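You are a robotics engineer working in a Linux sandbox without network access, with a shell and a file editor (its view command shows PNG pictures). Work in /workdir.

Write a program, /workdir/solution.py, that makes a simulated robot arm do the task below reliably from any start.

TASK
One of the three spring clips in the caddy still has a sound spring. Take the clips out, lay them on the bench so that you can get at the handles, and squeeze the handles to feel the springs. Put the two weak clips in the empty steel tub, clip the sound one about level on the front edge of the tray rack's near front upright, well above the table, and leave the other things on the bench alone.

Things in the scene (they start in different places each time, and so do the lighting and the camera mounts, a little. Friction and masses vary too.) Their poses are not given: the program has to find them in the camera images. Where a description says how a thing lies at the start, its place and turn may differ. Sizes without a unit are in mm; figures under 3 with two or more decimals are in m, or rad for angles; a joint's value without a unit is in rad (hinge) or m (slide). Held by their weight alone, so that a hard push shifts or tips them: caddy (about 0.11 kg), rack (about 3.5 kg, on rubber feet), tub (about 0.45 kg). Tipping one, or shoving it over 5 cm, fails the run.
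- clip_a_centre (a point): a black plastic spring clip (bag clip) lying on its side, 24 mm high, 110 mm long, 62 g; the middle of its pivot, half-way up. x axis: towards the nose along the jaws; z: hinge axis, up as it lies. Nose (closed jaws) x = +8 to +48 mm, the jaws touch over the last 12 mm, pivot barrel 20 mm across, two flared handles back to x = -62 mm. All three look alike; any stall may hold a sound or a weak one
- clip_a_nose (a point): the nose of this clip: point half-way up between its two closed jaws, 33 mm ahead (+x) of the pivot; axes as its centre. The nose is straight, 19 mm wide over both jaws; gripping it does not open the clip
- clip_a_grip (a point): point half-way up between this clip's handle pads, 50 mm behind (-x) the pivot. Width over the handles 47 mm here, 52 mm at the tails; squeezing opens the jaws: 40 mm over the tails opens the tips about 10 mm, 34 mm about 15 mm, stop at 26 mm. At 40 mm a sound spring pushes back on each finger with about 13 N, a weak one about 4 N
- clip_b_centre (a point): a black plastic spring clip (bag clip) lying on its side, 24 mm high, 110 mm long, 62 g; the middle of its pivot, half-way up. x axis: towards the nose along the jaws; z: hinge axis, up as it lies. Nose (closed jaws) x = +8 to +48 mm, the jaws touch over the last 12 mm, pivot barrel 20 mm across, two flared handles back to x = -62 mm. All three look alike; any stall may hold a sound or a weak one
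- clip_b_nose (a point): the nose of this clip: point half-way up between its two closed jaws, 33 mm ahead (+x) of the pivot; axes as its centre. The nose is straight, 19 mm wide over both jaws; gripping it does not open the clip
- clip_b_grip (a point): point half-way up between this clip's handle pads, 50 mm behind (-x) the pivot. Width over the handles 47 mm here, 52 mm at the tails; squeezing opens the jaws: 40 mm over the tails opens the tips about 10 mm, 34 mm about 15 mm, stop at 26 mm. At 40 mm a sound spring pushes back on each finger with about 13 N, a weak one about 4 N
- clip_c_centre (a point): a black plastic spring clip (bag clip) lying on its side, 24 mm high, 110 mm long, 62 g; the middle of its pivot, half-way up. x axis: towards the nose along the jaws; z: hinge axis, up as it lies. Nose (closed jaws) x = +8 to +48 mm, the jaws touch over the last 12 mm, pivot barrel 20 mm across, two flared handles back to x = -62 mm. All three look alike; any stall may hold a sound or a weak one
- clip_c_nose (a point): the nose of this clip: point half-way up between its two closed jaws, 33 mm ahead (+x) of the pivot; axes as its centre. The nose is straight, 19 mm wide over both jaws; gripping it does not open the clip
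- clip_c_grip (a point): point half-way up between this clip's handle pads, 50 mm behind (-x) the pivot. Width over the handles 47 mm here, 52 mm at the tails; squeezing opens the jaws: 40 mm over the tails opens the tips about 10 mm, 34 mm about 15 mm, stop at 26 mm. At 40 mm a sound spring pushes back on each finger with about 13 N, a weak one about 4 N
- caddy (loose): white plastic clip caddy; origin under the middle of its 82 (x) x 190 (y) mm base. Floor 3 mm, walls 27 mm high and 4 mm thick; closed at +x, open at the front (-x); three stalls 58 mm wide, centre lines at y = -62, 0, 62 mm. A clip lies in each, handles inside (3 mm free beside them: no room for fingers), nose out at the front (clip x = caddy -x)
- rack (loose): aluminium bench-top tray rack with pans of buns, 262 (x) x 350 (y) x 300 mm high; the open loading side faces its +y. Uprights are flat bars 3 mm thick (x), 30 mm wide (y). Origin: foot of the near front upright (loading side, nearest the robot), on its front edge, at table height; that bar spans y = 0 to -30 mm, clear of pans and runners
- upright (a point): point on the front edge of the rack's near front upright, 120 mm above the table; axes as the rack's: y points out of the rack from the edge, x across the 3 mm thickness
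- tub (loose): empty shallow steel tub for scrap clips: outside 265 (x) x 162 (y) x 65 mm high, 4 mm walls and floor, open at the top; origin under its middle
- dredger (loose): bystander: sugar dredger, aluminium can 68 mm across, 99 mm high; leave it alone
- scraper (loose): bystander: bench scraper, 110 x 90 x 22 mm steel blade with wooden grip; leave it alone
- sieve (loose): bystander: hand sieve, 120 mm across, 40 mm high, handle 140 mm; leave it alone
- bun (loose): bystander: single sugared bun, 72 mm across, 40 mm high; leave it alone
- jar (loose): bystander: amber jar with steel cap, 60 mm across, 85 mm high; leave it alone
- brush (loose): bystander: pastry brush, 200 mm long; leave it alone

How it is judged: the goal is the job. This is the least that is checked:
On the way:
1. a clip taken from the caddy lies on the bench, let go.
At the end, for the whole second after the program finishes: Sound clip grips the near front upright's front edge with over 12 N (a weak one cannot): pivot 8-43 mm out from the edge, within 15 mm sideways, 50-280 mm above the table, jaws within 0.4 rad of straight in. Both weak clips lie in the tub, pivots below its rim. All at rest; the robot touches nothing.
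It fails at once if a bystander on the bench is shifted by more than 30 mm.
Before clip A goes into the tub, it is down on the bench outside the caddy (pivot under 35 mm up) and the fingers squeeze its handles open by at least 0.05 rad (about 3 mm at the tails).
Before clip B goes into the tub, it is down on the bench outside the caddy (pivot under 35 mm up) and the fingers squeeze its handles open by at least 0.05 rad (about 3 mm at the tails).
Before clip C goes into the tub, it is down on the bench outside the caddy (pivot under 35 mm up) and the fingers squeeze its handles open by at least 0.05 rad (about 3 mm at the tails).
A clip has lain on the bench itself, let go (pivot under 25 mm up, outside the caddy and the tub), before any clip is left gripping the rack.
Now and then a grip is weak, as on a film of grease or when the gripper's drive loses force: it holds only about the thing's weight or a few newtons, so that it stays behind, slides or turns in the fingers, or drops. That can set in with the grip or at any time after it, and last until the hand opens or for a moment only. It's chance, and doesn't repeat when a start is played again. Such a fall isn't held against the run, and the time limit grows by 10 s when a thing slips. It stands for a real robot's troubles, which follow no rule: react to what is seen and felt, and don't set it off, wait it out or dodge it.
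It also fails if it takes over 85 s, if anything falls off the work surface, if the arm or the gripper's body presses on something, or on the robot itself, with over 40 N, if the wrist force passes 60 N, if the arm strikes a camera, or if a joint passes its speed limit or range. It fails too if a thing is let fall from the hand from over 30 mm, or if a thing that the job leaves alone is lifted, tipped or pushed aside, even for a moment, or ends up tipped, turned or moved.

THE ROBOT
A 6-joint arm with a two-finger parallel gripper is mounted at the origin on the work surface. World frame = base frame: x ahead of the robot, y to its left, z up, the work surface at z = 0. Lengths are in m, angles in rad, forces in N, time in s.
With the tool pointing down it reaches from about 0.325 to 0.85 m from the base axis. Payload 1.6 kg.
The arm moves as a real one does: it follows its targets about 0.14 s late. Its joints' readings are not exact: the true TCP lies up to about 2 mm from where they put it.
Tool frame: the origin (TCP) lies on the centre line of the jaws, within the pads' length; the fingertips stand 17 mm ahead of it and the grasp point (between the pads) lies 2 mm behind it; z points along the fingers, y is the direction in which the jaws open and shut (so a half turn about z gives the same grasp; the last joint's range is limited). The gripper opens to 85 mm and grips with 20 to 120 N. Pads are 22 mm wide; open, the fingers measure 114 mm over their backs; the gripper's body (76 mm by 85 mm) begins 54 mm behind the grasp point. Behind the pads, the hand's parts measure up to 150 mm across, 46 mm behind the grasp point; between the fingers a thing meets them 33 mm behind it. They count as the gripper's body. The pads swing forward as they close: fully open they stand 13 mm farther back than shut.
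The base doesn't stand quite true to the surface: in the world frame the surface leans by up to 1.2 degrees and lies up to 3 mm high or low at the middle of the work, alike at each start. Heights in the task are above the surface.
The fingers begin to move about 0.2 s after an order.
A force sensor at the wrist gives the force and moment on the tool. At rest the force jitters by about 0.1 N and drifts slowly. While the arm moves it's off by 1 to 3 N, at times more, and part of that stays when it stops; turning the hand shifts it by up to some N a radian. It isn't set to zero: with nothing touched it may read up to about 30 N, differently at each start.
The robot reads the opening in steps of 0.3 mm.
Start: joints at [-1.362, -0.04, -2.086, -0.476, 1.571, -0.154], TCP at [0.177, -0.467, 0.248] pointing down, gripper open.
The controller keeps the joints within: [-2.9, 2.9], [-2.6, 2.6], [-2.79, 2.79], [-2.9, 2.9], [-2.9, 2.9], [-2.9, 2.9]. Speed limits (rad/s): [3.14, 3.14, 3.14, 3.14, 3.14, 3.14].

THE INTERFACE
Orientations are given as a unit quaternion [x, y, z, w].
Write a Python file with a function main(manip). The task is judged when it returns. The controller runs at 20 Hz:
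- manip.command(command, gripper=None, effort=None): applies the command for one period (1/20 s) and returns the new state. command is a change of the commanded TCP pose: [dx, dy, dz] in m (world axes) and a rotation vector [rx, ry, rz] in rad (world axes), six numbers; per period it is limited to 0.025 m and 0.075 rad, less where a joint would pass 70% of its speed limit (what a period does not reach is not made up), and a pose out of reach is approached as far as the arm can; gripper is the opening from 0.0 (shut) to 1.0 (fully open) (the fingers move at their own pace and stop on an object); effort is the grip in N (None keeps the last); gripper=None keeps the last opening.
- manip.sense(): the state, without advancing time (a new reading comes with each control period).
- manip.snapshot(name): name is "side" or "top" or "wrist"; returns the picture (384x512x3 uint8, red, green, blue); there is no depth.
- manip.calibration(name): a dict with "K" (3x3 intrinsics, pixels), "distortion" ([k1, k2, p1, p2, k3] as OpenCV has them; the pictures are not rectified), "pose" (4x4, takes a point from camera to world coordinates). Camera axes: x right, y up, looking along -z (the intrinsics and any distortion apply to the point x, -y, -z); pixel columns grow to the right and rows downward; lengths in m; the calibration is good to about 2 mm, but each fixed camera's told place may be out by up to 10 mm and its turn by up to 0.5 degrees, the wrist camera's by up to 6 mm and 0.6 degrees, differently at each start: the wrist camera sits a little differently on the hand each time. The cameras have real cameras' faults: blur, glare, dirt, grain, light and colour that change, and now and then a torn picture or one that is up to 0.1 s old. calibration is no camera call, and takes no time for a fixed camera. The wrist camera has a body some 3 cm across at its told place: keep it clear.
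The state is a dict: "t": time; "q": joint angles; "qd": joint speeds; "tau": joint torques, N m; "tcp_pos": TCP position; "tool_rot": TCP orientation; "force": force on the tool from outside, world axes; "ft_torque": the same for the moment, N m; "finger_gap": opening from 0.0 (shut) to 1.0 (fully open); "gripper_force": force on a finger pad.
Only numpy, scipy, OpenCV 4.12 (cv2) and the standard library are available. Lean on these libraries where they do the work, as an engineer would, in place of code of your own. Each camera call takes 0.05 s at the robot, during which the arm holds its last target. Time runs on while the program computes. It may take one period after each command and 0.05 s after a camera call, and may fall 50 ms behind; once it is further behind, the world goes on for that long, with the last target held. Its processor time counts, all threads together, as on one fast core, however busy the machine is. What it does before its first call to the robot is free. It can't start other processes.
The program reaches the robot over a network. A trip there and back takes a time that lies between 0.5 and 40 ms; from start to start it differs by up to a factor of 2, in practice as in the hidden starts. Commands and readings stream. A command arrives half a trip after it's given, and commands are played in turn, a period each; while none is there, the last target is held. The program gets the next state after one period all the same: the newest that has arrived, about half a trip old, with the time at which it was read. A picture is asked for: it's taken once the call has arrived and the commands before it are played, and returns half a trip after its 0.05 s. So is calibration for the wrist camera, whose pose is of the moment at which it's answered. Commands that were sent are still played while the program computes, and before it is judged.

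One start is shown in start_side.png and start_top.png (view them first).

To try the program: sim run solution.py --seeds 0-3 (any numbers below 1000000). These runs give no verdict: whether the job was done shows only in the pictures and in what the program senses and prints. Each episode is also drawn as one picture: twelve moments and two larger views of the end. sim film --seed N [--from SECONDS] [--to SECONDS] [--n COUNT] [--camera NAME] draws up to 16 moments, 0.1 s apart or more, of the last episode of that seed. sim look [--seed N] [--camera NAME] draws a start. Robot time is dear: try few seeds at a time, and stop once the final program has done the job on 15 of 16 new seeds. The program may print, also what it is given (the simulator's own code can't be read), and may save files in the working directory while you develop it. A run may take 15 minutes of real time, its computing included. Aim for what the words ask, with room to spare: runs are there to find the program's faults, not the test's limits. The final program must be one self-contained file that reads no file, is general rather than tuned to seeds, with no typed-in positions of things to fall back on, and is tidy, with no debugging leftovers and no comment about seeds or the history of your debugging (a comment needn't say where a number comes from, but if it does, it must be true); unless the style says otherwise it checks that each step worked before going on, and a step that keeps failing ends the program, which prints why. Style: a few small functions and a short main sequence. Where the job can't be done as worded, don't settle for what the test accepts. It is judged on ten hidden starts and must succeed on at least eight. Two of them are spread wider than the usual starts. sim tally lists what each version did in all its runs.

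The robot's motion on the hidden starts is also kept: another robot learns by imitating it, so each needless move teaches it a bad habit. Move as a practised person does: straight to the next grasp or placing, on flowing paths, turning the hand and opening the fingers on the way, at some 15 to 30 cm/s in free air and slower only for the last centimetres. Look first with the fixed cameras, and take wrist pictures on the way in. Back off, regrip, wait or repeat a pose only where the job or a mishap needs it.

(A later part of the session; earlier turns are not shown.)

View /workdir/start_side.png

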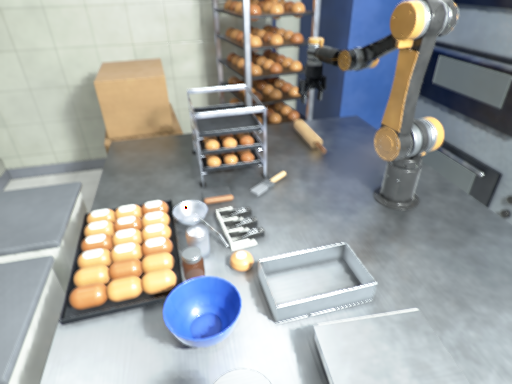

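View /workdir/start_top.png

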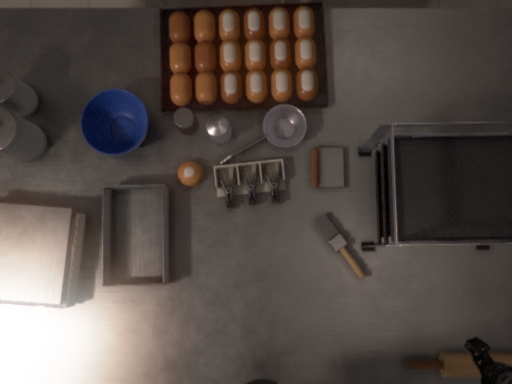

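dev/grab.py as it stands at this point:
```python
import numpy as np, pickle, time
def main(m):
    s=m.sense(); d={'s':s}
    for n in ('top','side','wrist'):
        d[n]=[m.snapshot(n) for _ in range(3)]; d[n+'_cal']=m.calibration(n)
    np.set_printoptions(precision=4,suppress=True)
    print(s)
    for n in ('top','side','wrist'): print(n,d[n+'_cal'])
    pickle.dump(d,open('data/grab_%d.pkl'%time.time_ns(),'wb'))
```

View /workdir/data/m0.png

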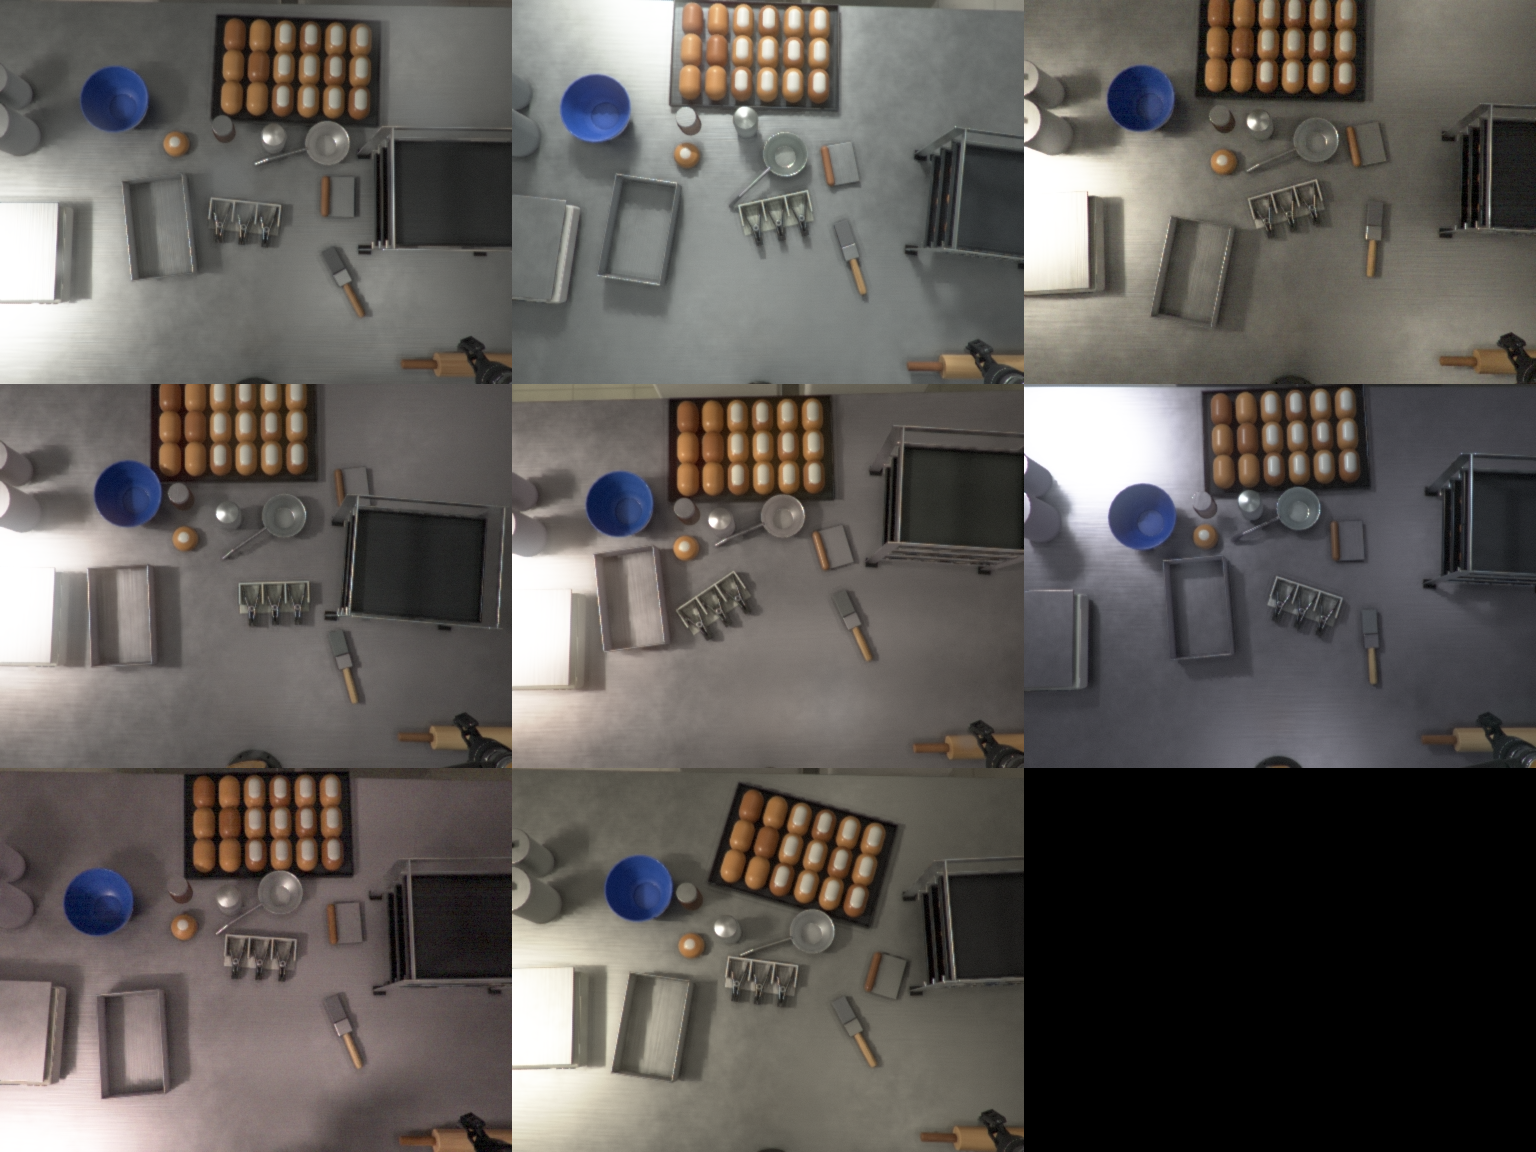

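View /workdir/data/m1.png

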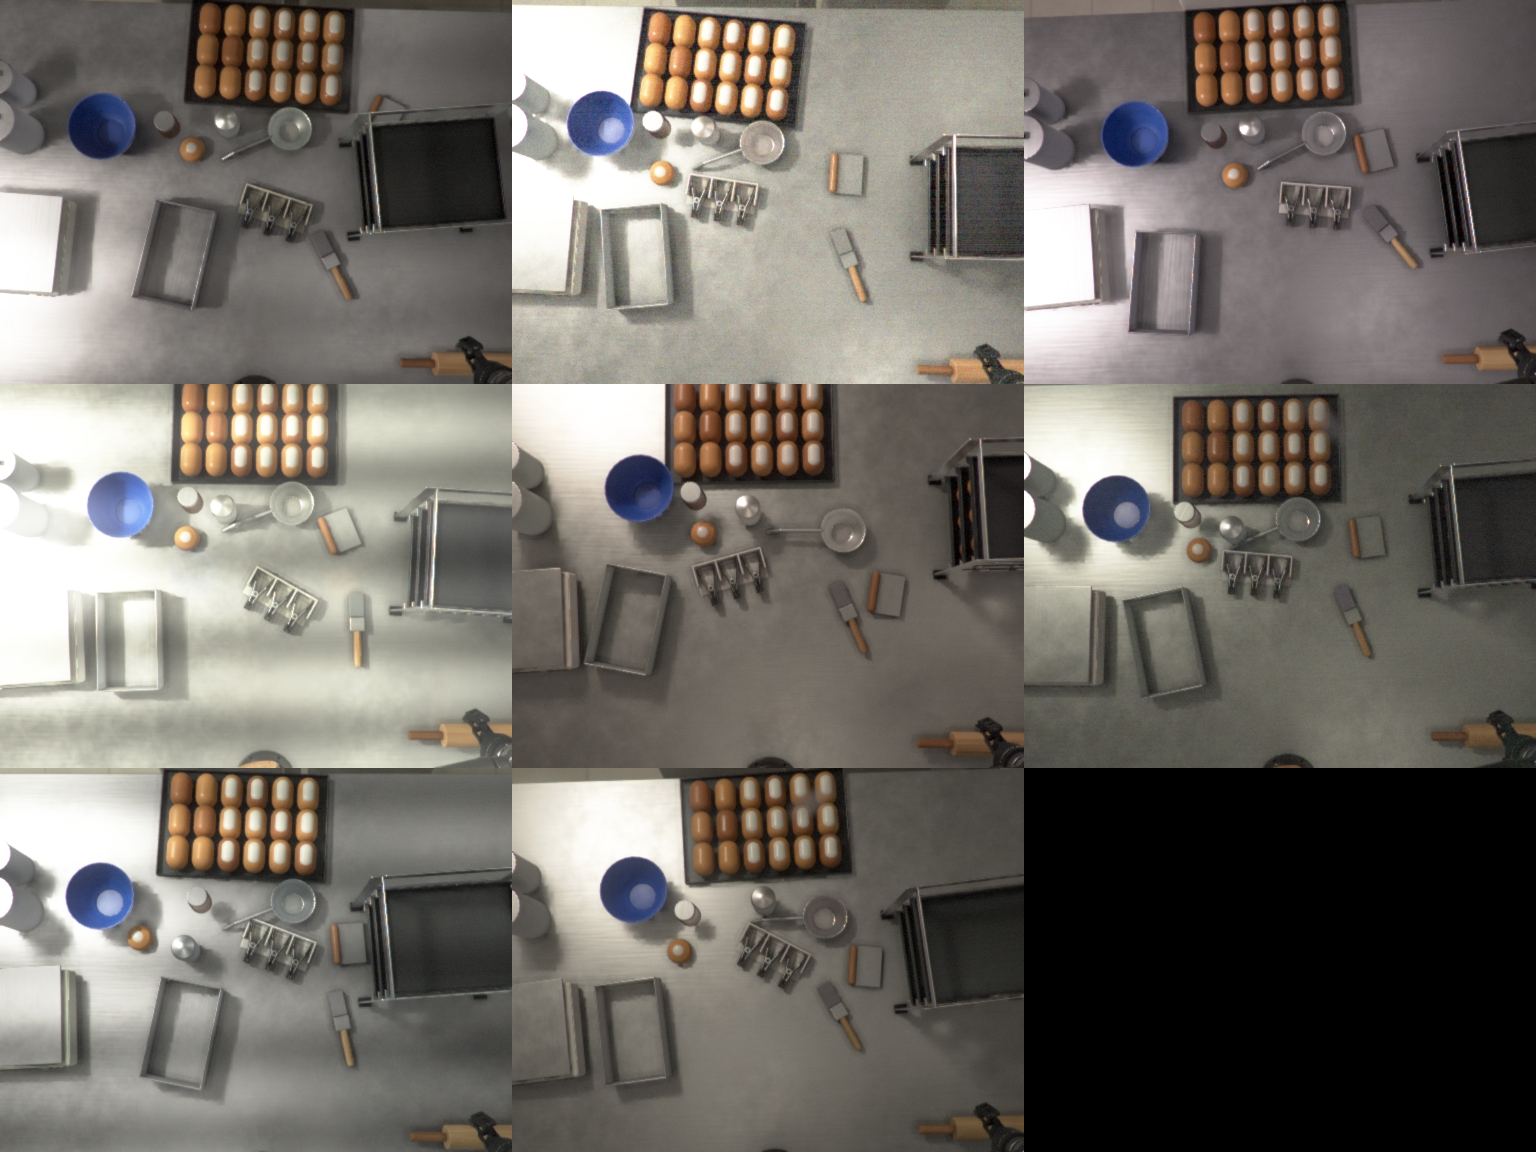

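```bash
cd /workdir; rm data/grab*; cat > dev/grab.py <<'E'
import numpy as np, pickle, time
def main(m):
    s=m.sense(); d={'s':s}
    for n in ('top','side','wrist'):
        d[n]=[m.snapshot(n) for _ in range(2 if n=='top' else 1)]; d[n+'_cal']=m.calibration(n)
    f='data/grab_%d.pkl'%time.time_ns()
    pickle.dump(d,open(f,'wb')); print(f)
E
sim run dev/grab.py --seeds 0-23 > data/log.txt; python3 - <<'E'
import re,os
t=open('data/log.txt').read()
for s,f in re.findall(r'seed (\d+):.*?(data/grab_\d+.pkl)',t,re.S): os.rename(f,'data/s%s.pkl'%s)
print(t[:400])
import pickle,cv2,numpy as np
D=[pickle.load(open('data/s%d.pkl'%i,'rb')) for i in range(24)]
cv2.imwrite('data/m0.png',np.vstack([np.hstack([d['wrist'][0][:,:,::-1] for d in D[r*3:r*3+3]]) for r in range(3)]))
up=lambda a,k:cv2.resize(a[:,:,::-1],None,fx=k,fy=k,interpolation=cv2.INTER_CUBIC)
cv2.imwrite('data/m1.png',np.vstack([np.hstack([up(D[i]['top'][0][110:290,190:430],3.5),up(D[i]['side'][0][70:250,140:330],3.5)]) for i in (0,1)]))
E
```

View /workdir/data/m0.png

View /workdir/data/m1.png

```text
seed 0: ran (1.54 s)
  peaks (forces smoothed over 0.04 s; joint_speed as a share of its limit): {'wrist_N': 0.01, 'joint_speed': 0.0}
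  printed:
    data/grab_1799214069406501246.pkl
seed 1: ran (1.53 s)
  peaks (forces smoothed over 0.04 s; joint_speed as a share of its limit): {'wrist_N': 0.01, 'joint_speed': 0.0}
  printed:
    data/grab_1799214069599574734.pkl
seed 2: ran (1.54 s)
  peaks (fo
```

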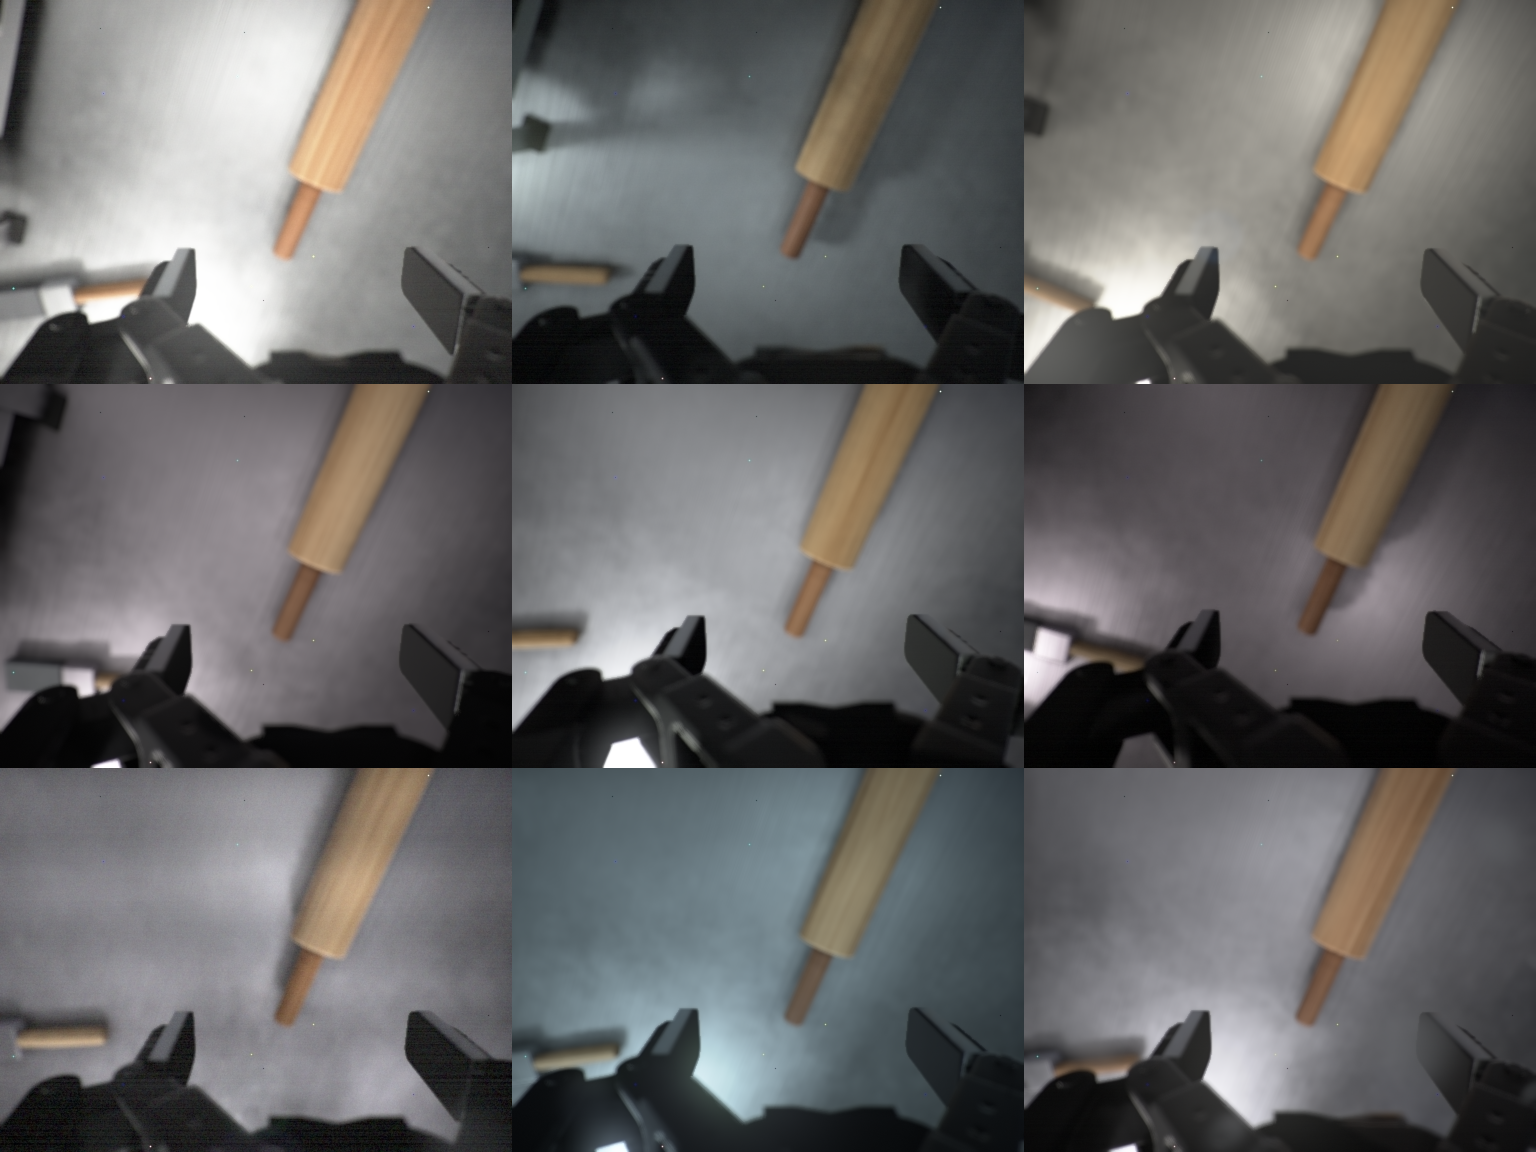

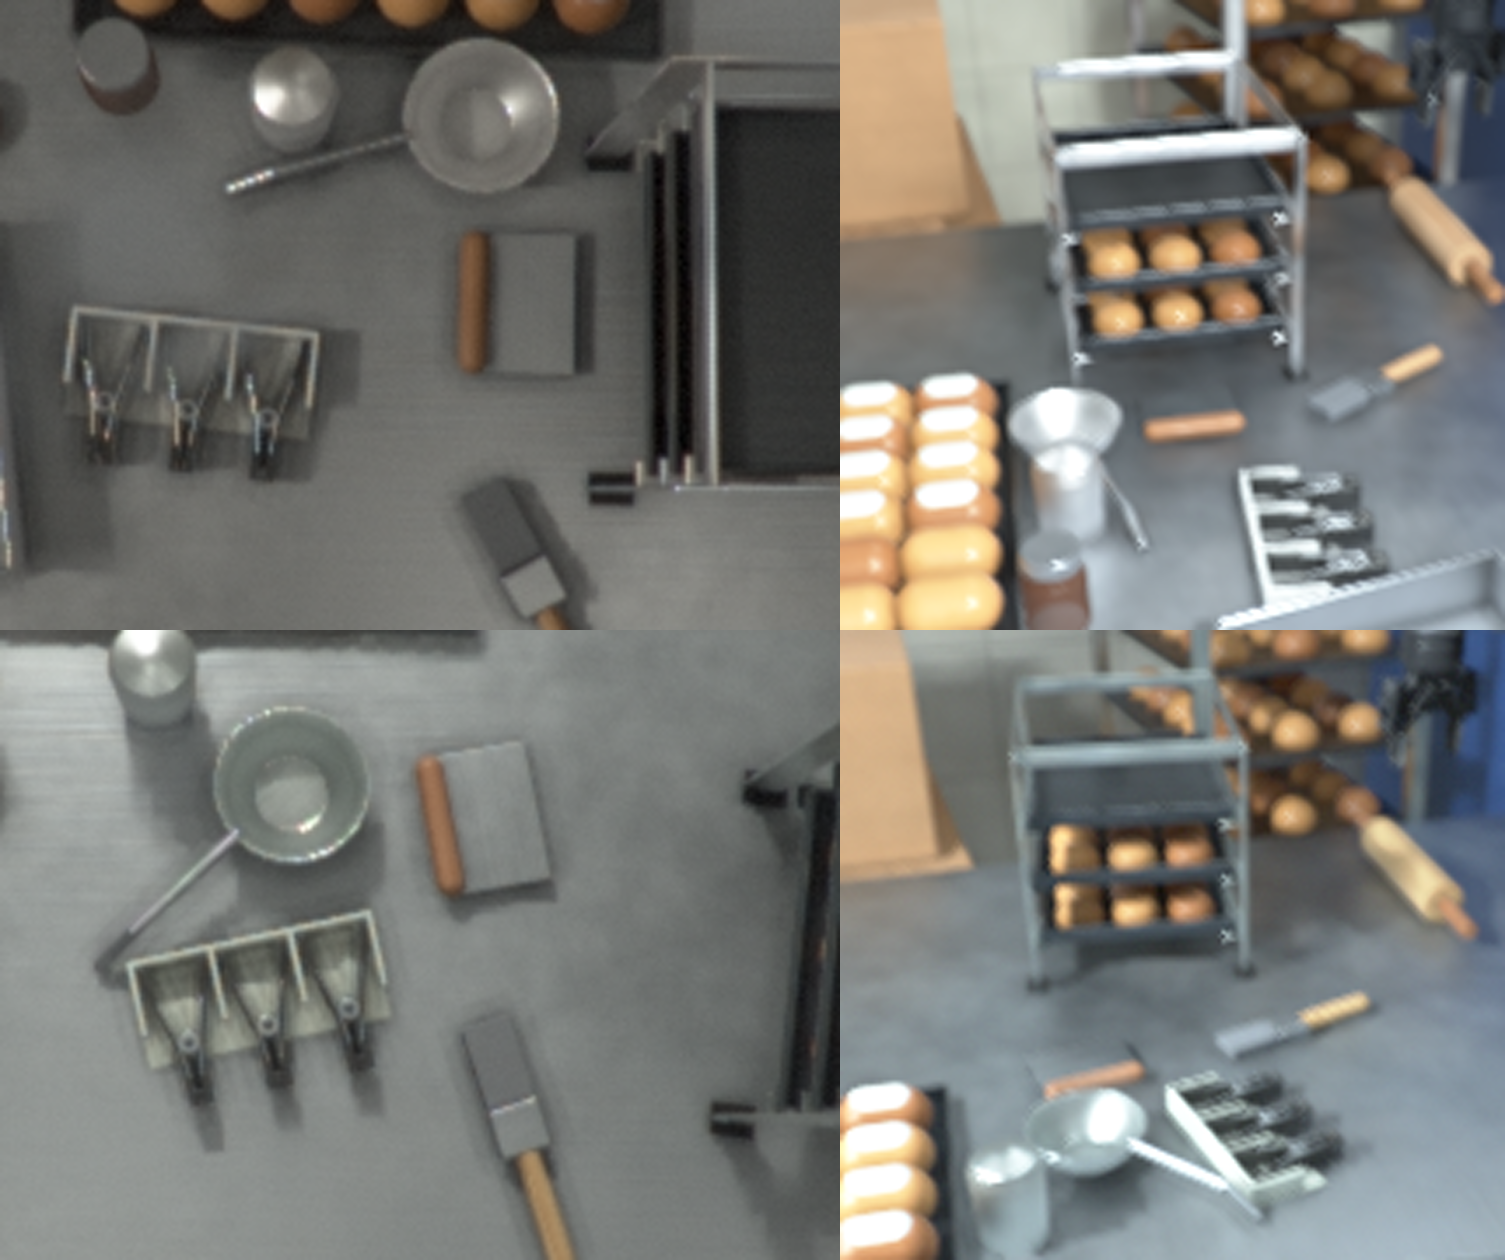

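```bash
cd /workdir; cat > dev/p1.py <<'E'
import numpy as np, cv2, pickle, time
def project(cal,P):
    T=cal['pose']; c=(P-T[:3,3])@T[:3,:3]*[1,-1,-1]
    n=c[...,:2]/c[...,2:]; n=n*(1+cal['distortion'][0]*(n**2).sum(-1,keepdims=True))
    K=cal['K']; return n*[K[0,0],K[1,1]]+K[:2,2]
def rot(a): return np.array([[np.cos(a),-np.sin(a)],[np.sin(a),np.cos(a)]])
def plan(img,cal,c,half,res,z,yaw=0):
    g=np.stack(np.meshgrid(np.arange(-half[0],half[0]+1e-9,res),np.arange(-half[1],half[1]+1e-9,res),indexing='ij'),-1)@rot(yaw).T+c
    uv=project(cal,np.dstack([g,np.full(g.shape[:2],z)])).astype(np.float32)
    return cv2.remap(img,uv,None,cv2.INTER_CUBIC,borderMode=cv2.BORDER_REPLICATE),g
def load(i): return pickle.load(open('data/s%d.pkl'%i,'rb'))
if __name__=='__main__':
    o=[]
    for i in range(24):
        d=load(i); a,_=plan(d['top'][0],d['top_cal'],np.array([.5,0]),(.35,.65),.0035,.01)
        a=np.clip(a*(110/np.median(a)),0,255).astype(np.uint8)
        o.append(a[::-1,::-1,::-1])
    cv2.imwrite('data/m0.png',np.vstack([np.hstack(o[r*4:r*4+4]) for r in range(6)]))
E
python3 dev/p1.py
```

View /workdir/data/m0.png

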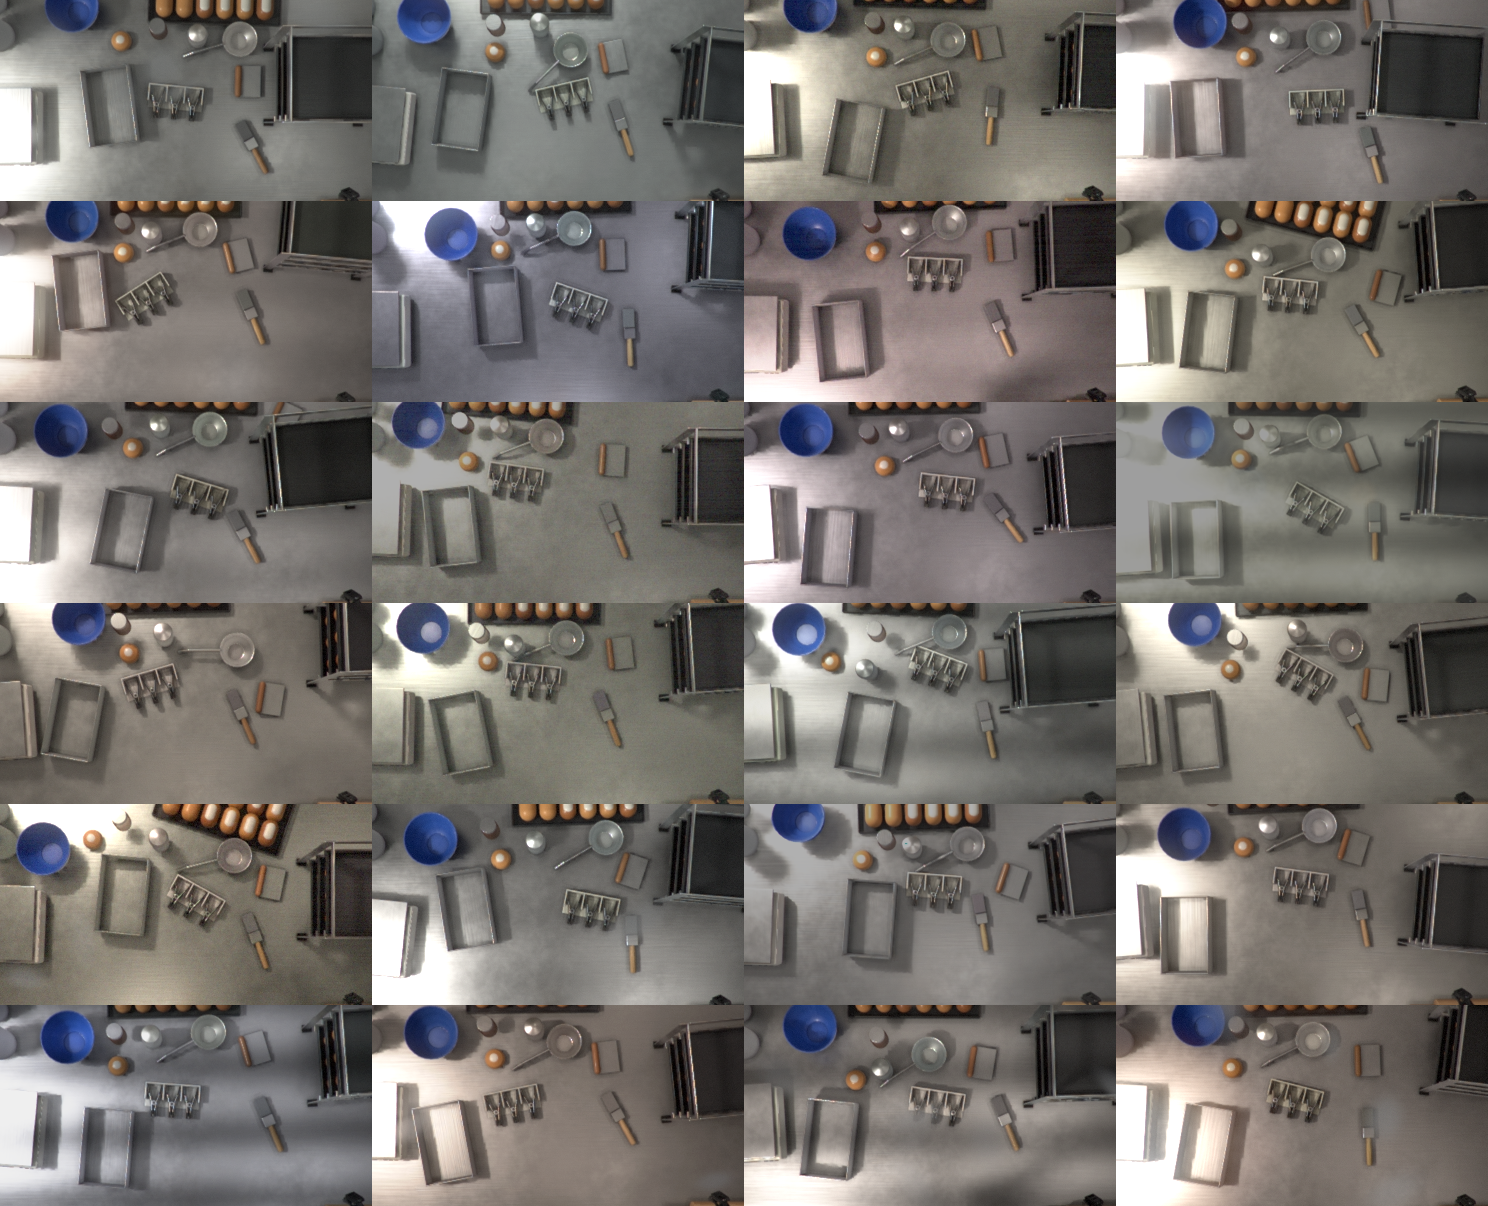

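```bash
cd /workdir; cat > dev/p2.py <<'E'
import sys; sys.path.insert(0,'dev')
from p1 import *
cv2.setNumThreads(1)
def logg(img): return np.log(img.astype(np.float32).mean(2)+8)
def search(L,cal,z,score,c,reach,yaws,res,size):
    n=int(reach/res); m=int(size/res)+2; N=n+m
    P,_=plan(L,cal,np.array(c),((N+.01)*res,(N+.01)*res),res,z)
    best=(-9,)
    for yaw in yaws:
        V=cv2.warpAffine(P,cv2.getRotationMatrix2D((N,N),-np.degrees(yaw),1),P.shape,borderMode=cv2.BORDER_REPLICATE)
        def boxes(A):
            S=cv2.integral(A)
            def mean(x,y,dx,dy):
                a,b,c_,d=(m+round(v/res+.5) for v in (x-dx/2,x+dx/2,y-dy/2,y+dy/2))
                b=max(b,a+1); d=max(d,c_+1)
                w=lambda i,j:S[i:i+2*n+1,j:j+2*n+1]
                return (w(b,d)-w(a,d)-w(b,c_)+w(a,c_))/((b-a)*(d-c_))
            return mean
        s=score(V,boxes); i=np.unravel_index(s.argmax(),s.shape)
        if s[i]>best[0]: best=(s[i],np.r_[c+rot(yaw)@((np.array(i)-n)*res),yaw])
    return best
def caddy(V,boxes):
    b=boxes(V)
    noses=[(b(-.06,y-.026,.026,.012)+b(-.06,y+.026,.026,.012))/2-b(-.06,y,.026,.016) for y in (-.062,0,.062)]
    wall=b(.039,0,.005,.18)-np.maximum(b(.031,0,.005,.18),b(.047,0,.005,.18))
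    return np.min(noses,0)+np.mean(noses,0)+2*np.minimum(wall,np.min(noses,0))
def tub(V,boxes):
    gx,gy=(np.abs(cv2.Sobel(V,-1,a,1-a,scale=1/8)) for a in (0,1))
    ex,ey=boxes(np.clip(gx-gy,-.04,.04)),boxes(np.clip(gy-gx,-.04,.04))
    s=[ex(k*.1305,0,.009,.15) for k in (-1,1)]+[ey(0,k*.079,.25,.009) for k in (-1,1)]
    return 10*(np.mean(s,0)+np.min(s,0))
def rack(V,boxes):
    b=boxes(V)
    near=np.min([b(0,.014,.02,.01),b(-.022,-.008,.01,.02),b(.022,-.003,.01,.012)],0)-b(0,-.012,.022,.026)
    far=np.min([b(.259,.014,.02,.01),b(.259-.022,-.003,.01,.012)],0)-b(.259,-.012,.022,.026)
    pans=b(.13,.02,.2,.03)-b(.13,-.2,.2,.1)
    return np.minimum(near,far)+.5*(near+far)+.5*np.minimum(pans,.5)
if __name__=='__main__':
  o=[]
  for i in range(24):
    d=load(i); L=logg(d['top'][0]); cal=d['top_cal']; t=time.time(); im=d['top'][0].copy(); im=np.clip(im*(110/np.median(im)),0,255).astype(np.uint8);R=[]
    for f,z,c,re,ya,size,pts in ((caddy,.025,(.55,0),.27,1,.12,[(.041,.095),(.041,-.095),(-.041,-.095),(-.041,.095)]),(tub,.065,(.42,.28),.25,.7,.16,[(.1325,.081),(.1325,-.081),(-.1325,-.081),(-.1325,.081)]),(rack,.005,(.5,-.33),.22,.5,.36,[(0,0),(.259,0)])):
        s,p=search(L,cal,z,f,c,re,np.arange(-ya,ya,.05),.003,size)
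        s,p=search(L,cal,z,f,p[:2],.012,p[2]+np.arange(-.05,.051,.0125),.0015,size)
        R+=[s,*p]
        P=np.array(pts)@rot(p[2]).T+p[:2]
        cv2.polylines(im,[(project(cal,np.c_[P,np.full(len(P),z)])*16).astype(np.int32)],True,(255,0,0),1,cv2.LINE_AA,4)
    print(i,np.round(R,3).tolist(),round(time.time()-t,2)); o.append(im[80:340,70:470,::-1])
  cv2.imwrite('data/m0.png',np.vstack([np.hstack(o[r*4:r*4+4]) for r in range(6)]))
E
python3 dev/p2.py
```

View /workdir/data/m0.png

```text
0 [1.107, 0.508, 0.031, -0.075, 0.451, 0.478, 0.259, 0.113, 1.415, 0.428, -0.277, -0.4] 0.2
1 [2.169, 0.517, -0.024, 0.225, 0.57, 0.466, 0.311, -0.15, 1.627, 0.423, -0.372, -0.1] 0.18
2 [1.591, 0.538, 0.011, 0.275, 0.421, 0.361, 0.259, -0.187, 1.639, 0.461, -0.396, -0.038] 0.18
3 [1.099, 0.494, -0.057, 0.038, 0.637, 0.442, 0.353, 0.075, 1.691, 0.447, -0.195, -0.063] 0.17
4 [1.641, 0.521, 0.139, 0.575, 0.558, 0.535, 0.355, 0.1, 1.573, 0.616, -0.274, -0.113] 0.17
5 [1.549, 0.495, -0.077, -0.337, 0.557, 0.485, 0.201, 0.088, 1.959, 0.543, -0.403, -0.05] 0.17
6 [2.189, 0.608, -0.021, -0.037, 0.583, 0.365, 0.303, 0.1, 1.408, 0.515, -0.323, 0.037] 0.16
7 [1.971, 0.844, 0.022, -0.262, 0.581, 0.395, 0.316, -0.112, 1.302, 0.509, -0.361, 0.075] 0.16
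8 [1.8, 0.529, -0.048, -0.275, 0.583, 0.403, 0.213, -0.2, 1.614, 0.459, -0.25, 0.087] 0.17
9 [1.111, 0.875, 0.088, -0.5, 0.594, 0.418, 0.363, 0.113, 1.6, 0.426, -0.372, -0.0] 0.16
10 [1.701, 0.551, -0.063, -0.112, 0.496, 0.35, 0.27, -0.087, 1.61, 0.4, -0.366, 0.087] 0.16
11 [1.293, 0.487, -0.049, -0.525, 0.578, 0.373, 0.357, 0.038, 1.059, 0.45, -0.347, -0.063] 0.17
12 [1.819, 0.573, 0.12, 0.288, 0.568, 0.441, 0.366, -0.187, 1.941, 0.57, -0.427, -0.163] 0.19
13 [1.898, 0.594, 0.081, -0.1, 0.518, 0.398, 0.331, 0.2, 1.597, 0.519, -0.358, 0.062] 0.18
14 [1.735, 0.629, -0.032, -0.362, 0.654, 0.395, 0.218, -0.187, 1.517, 0.477, -0.249, 0.075] 0.19
15 [1.652, 0.607, -0.012, -0.512, 0.529, 0.405, 0.367, 0.113, 1.964, 0.444, -0.339, 0.1] 0.19
16 [1.808, 0.52, -0.04, -0.512, 0.535, 0.529, 0.213, -0.087, 2.057, 0.386, -0.393, -0.013] 0.19
17 [1.818, 0.492, -0.118, -0.187, 0.54, 0.481, 0.312, 0.175, 1.24, 0.556, -0.391, 0.45] 0.18
18 [1.32, 0.563, -0.017, -0.075, 0.577, 0.451, 0.202, -0.075, 1.833, 0.449, -0.379, 0.112] 0.18
19 [1.62, 0.576, -0.001, -0.125, 0.636, 0.397, 0.393, 0.013, 1.374, 0.368, -0.339, -0.088] 0.18
20 [1.321, 0.533, 0.041, -0.075, 0.578, 0.357, 0.27, -0.087, 1.603, 0.508, -0.43, 0.075] 0.18
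21 [1.418, 0.518, 0.151, 0.2, 0.667, 0.374, 0.385, 0.188, 1.589, 0.451, -0.365, 0.1] 0.18
22 [1.208, 0.594, -0.015, -0.125, 0.543, 0.384, 0.342, -0.112, 1.693, 0.506, -0.33, 0.025] 0.18
23 [2.069, 0.528, 0.018, -0.25, 0.644, 0.365, 0.329, -0.187, 1.199, 0.551, -0.414, -0.15] 0.19
```

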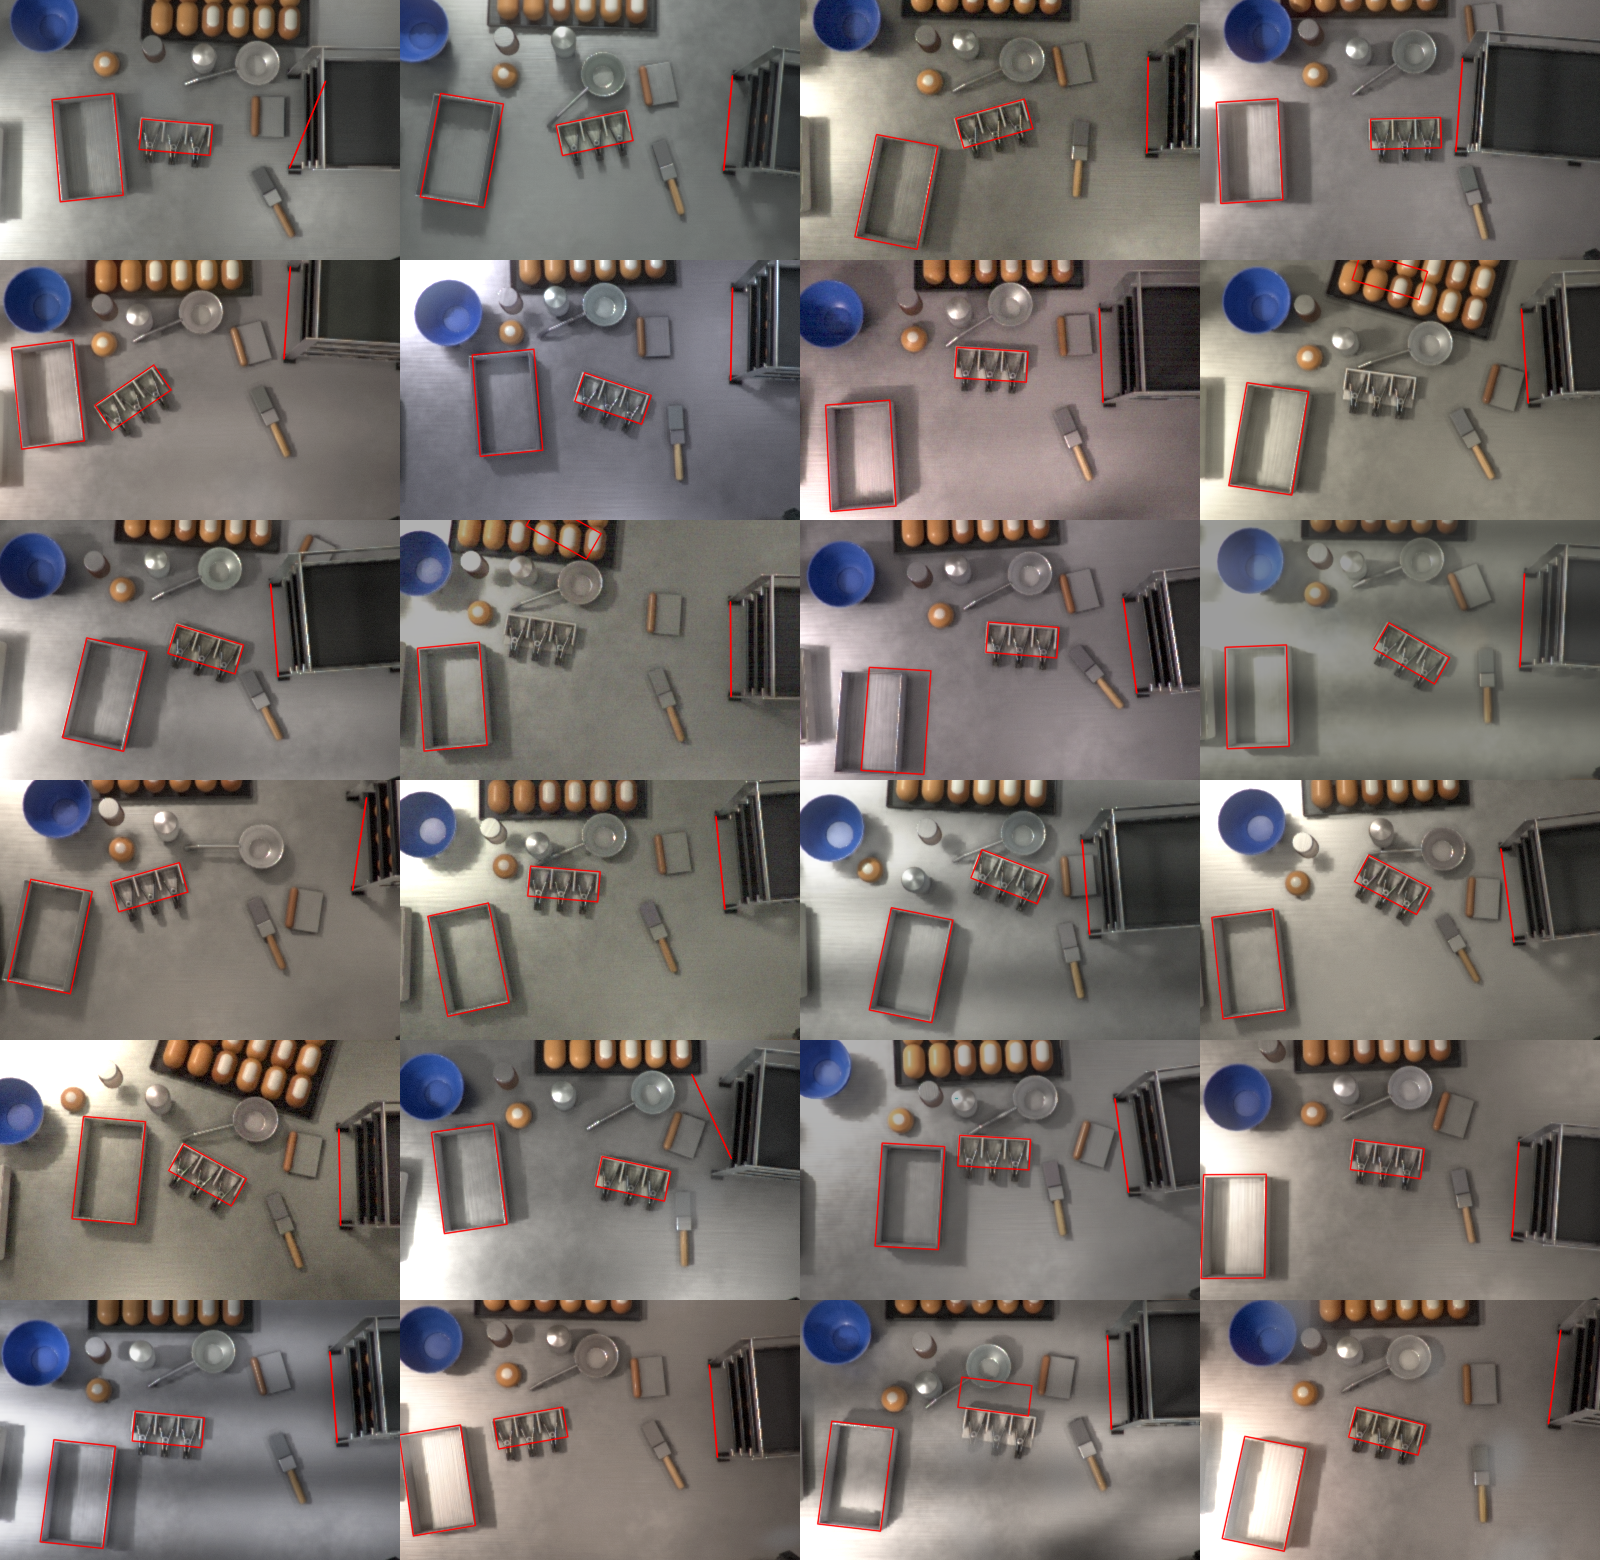

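```bash
cd /workdir; cat > dev/ex1.py <<'E'
import numpy as np, pickle, time
from scipy.spatial.transform import Rotation as R
np.set_printoptions(precision=4,suppress=True,linewidth=160)
def ori(p): return R.from_euler('ZYX',[p[3],p[4],np.pi])
class A:
    def __init__(s,m):
        s.m=m; s.s=m.sense(); s.R=R.from_quat(s.s['tool_rot']); e=s.R.as_euler('ZYX'); s.p=np.r_[s.s['tcp_pos'],e[:2]]; s.shots={}
    def step(s,p,g=None,e=None):
        r=ori(p); s.s=s.m.command(np.r_[p[:3]-s.p[:3],(r*s.R.inv()).as_rotvec()],g,e); s.p=np.array(p); s.R=r
    def go(s,p,g=None,v=.25,w=6):
        p=np.array(p,float); a=s.p.copy(); T=max(.3,1.5*np.linalg.norm((p-a)[:3])/v,1.5*np.linalg.norm((p-a)[3:])/1.3); n=int(T*20)+1
        for k in range(1,n+1):
            u=k/n; s.step(a+(p-a)*u*u*(3-2*u),g)
        s.wait(w)
    def wait(s,n,g=None,e=None,log=False):
        for _ in range(n):
            s.step(s.p,g,e)
            if log: print('   ',round(s.s['t'],2),round(s.s['finger_gap']*85,1),round(s.s['gripper_force'],1),s.s['force'],s.s['tcp_pos']-s.p[:3])
    def shot(s,n,c='wrist'):
        t=s.s['t']; im=s.m.snapshot(c); t1=s.m.sense()['t']; cal=s.m.calibration(c); s.shots[n]=(im,cal,s.m.sense()); print(n,t,t1,s.m.sense()['t'],s.s['tcp_pos']-s.p[:3],s.s['q'])
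    def touch(s):
        f=s.s['force'].copy()
        while s.s['force'][2]-f[2]<3 and s.p[2]>0: s.step(s.p-[0,0,.0005,0,0])
        print('touch',s.s['tcp_pos'],s.p[2],s.s['force']-f); s.go(s.p+[0,0,.03,0,0],w=0)
def main(m):
    a=A(m); a.shot('start')
    a.go([.33,-.2,.2,-.5,0],.55); a.shot('w0')
    c=np.array([.517,-.024]); y=.225; u=np.array([np.cos(y),np.sin(y)])
    n=c-.061*u
    for i,z in enumerate((.16,.11,.07)):
        a.go([*n,z,y,0]); a.shot('c%d'%i)
    a.go([.38,0,.08,0,0],0,w=0)
    for xy in ((.38,0),(.34,.14),(.53,.155),(.35,-.33),(.5,-.31)):
        a.go([*xy,.06,0,0],w=0) if xy[1]!=-.33 else (a.go([.36,0,.1,0,0],w=0),a.go([*xy,.06,0,0],w=0))
        if xy[0]==.5: break
        a.go([*xy,.03,0,0]); a.touch(); a.go(a.p+[0,0,.05,0,0],w=0)
        if xy[1]==-.33: break
    f=np.array([.423,-.372]); y=np.pi/2-.1; u=np.array([np.cos(y),np.sin(y)])
    a.go([*(f+.14*u-[.08,0]),.18,y-.3,0],.3); a.shot('r0')
    a.go([*(f+.14*u),.18,y,0]); a.shot('r1')
    a.go([*(f+.14*u),.16,y,.52]); a.shot('r2'); a.shot('r2s','side'); a.shot('r2t','top')
    a.go([*(f+.10*u),.12,y,.52]); a.shot('r3')
    pickle.dump(a.shots,open('data/ex1.pkl','wb'))
E
sim run dev/ex1.py --seeds 1; python3 - <<'E'
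import pickle,cv2,numpy as np
d=pickle.load(open('/workdir/data/ex1.pkl','rb'))
I=[d[k][0][:,:,::-1] for k in ('c0','c1','c2','r0','r1','r2','r3','r2s','r2t')]
cv2.imwrite('/workdir/data/m0.png',np.vstack([np.hstack(I[r*3:r*3+3]) for r in range(3)]))
E
```

View /workdir/data/m0.png

```text
seed 1: ran (29.68 s)
  peaks (forces smoothed over 0.04 s; joint_speed as a share of its limit): {'wrist_N': 36.27, 'joint_speed': 0.38}
  printed:
    start 0.0 0.0583 0.0667 [0. 0. 0.] [-1.363  -0.038  -2.0864 -0.4734  1.569  -0.1538]
    w0 2.2667 2.325 2.3333 [ 0.001  -0.0002  0.0016] [-0.7446 -0.3131 -2.4607 -0.5814  1.5734 -0.246 ]
    c0 3.9333 4.0 4.0083 [0.0007 0.     0.0012] [-0.251   0.0237 -2.342  -0.7978  1.5746 -0.4766]
    c1 4.6583 4.7167 4.725 [ 0.0016 -0.0016  0.0024] [-0.2521  0.1756 -2.3942 -1.0041  1.5705 -0.477 ]
    c2 5.375 5.4417 5.45 [ 0.0011 -0.0004  0.0018] [-0.2508  0.3199 -2.4204 -1.1733  1.5729 -0.477 ]
    touch [ 0.3811 -0.0002  0.0165] 0.013499999999999984 [-7.0977  0.6125 11.4599]
    touch [0.3411 0.1398 0.0159] 0.012999999999999984 [-4.3087 -0.6828  7.8048]
    touch [0.5311 0.1548 0.0135] 0.010499999999999982 [-7.8162 -1.2586 10.8553]
    touch [ 0.3507 -0.3299  0.0193] 0.016499999999999987 [-6.9535  7.4367 13.7612]
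    r0 25.6 25.6583 25.6667 [ 0.0011 -0.0006  0.0015] [-0.7591 -0.1241 -2.3942 -0.6973  1.5738 -1.9312]
    r1 26.4667 26.525 26.5333 [0.0008 0.0005 0.0014] [-0.6448  0.0693 -2.2081 -0.7035  1.5754 -2.1161]
    r2 27.4833 27.5417 27.55 [0.0018 0.0001 0.0018] [-0.4514  0.2502 -2.3701 -1.2416  1.0915 -1.9716]
    r2s 27.4833 27.6083 27.6083 [0.0018 0.0001 0.0018] [-0.4514  0.2502 -2.3701 -1.2416  1.0915 -1.9716]
    r2t 27.4833 27.6667 27.6667 [0.0018 0.0001 0.0018] [-0.4514  0.2502 -2.3701 -1.2416  1.0915 -1.9716]
    r3 28.3167 28.3833 28.3833 [0.0006 0.0005 0.0013] [-0.5299  0.4366 -2.3587 -1.4544  1.1049 -2.0565]
seed 1 drawn, picture: /workdir/pics/film_27_1.png
1 run
```

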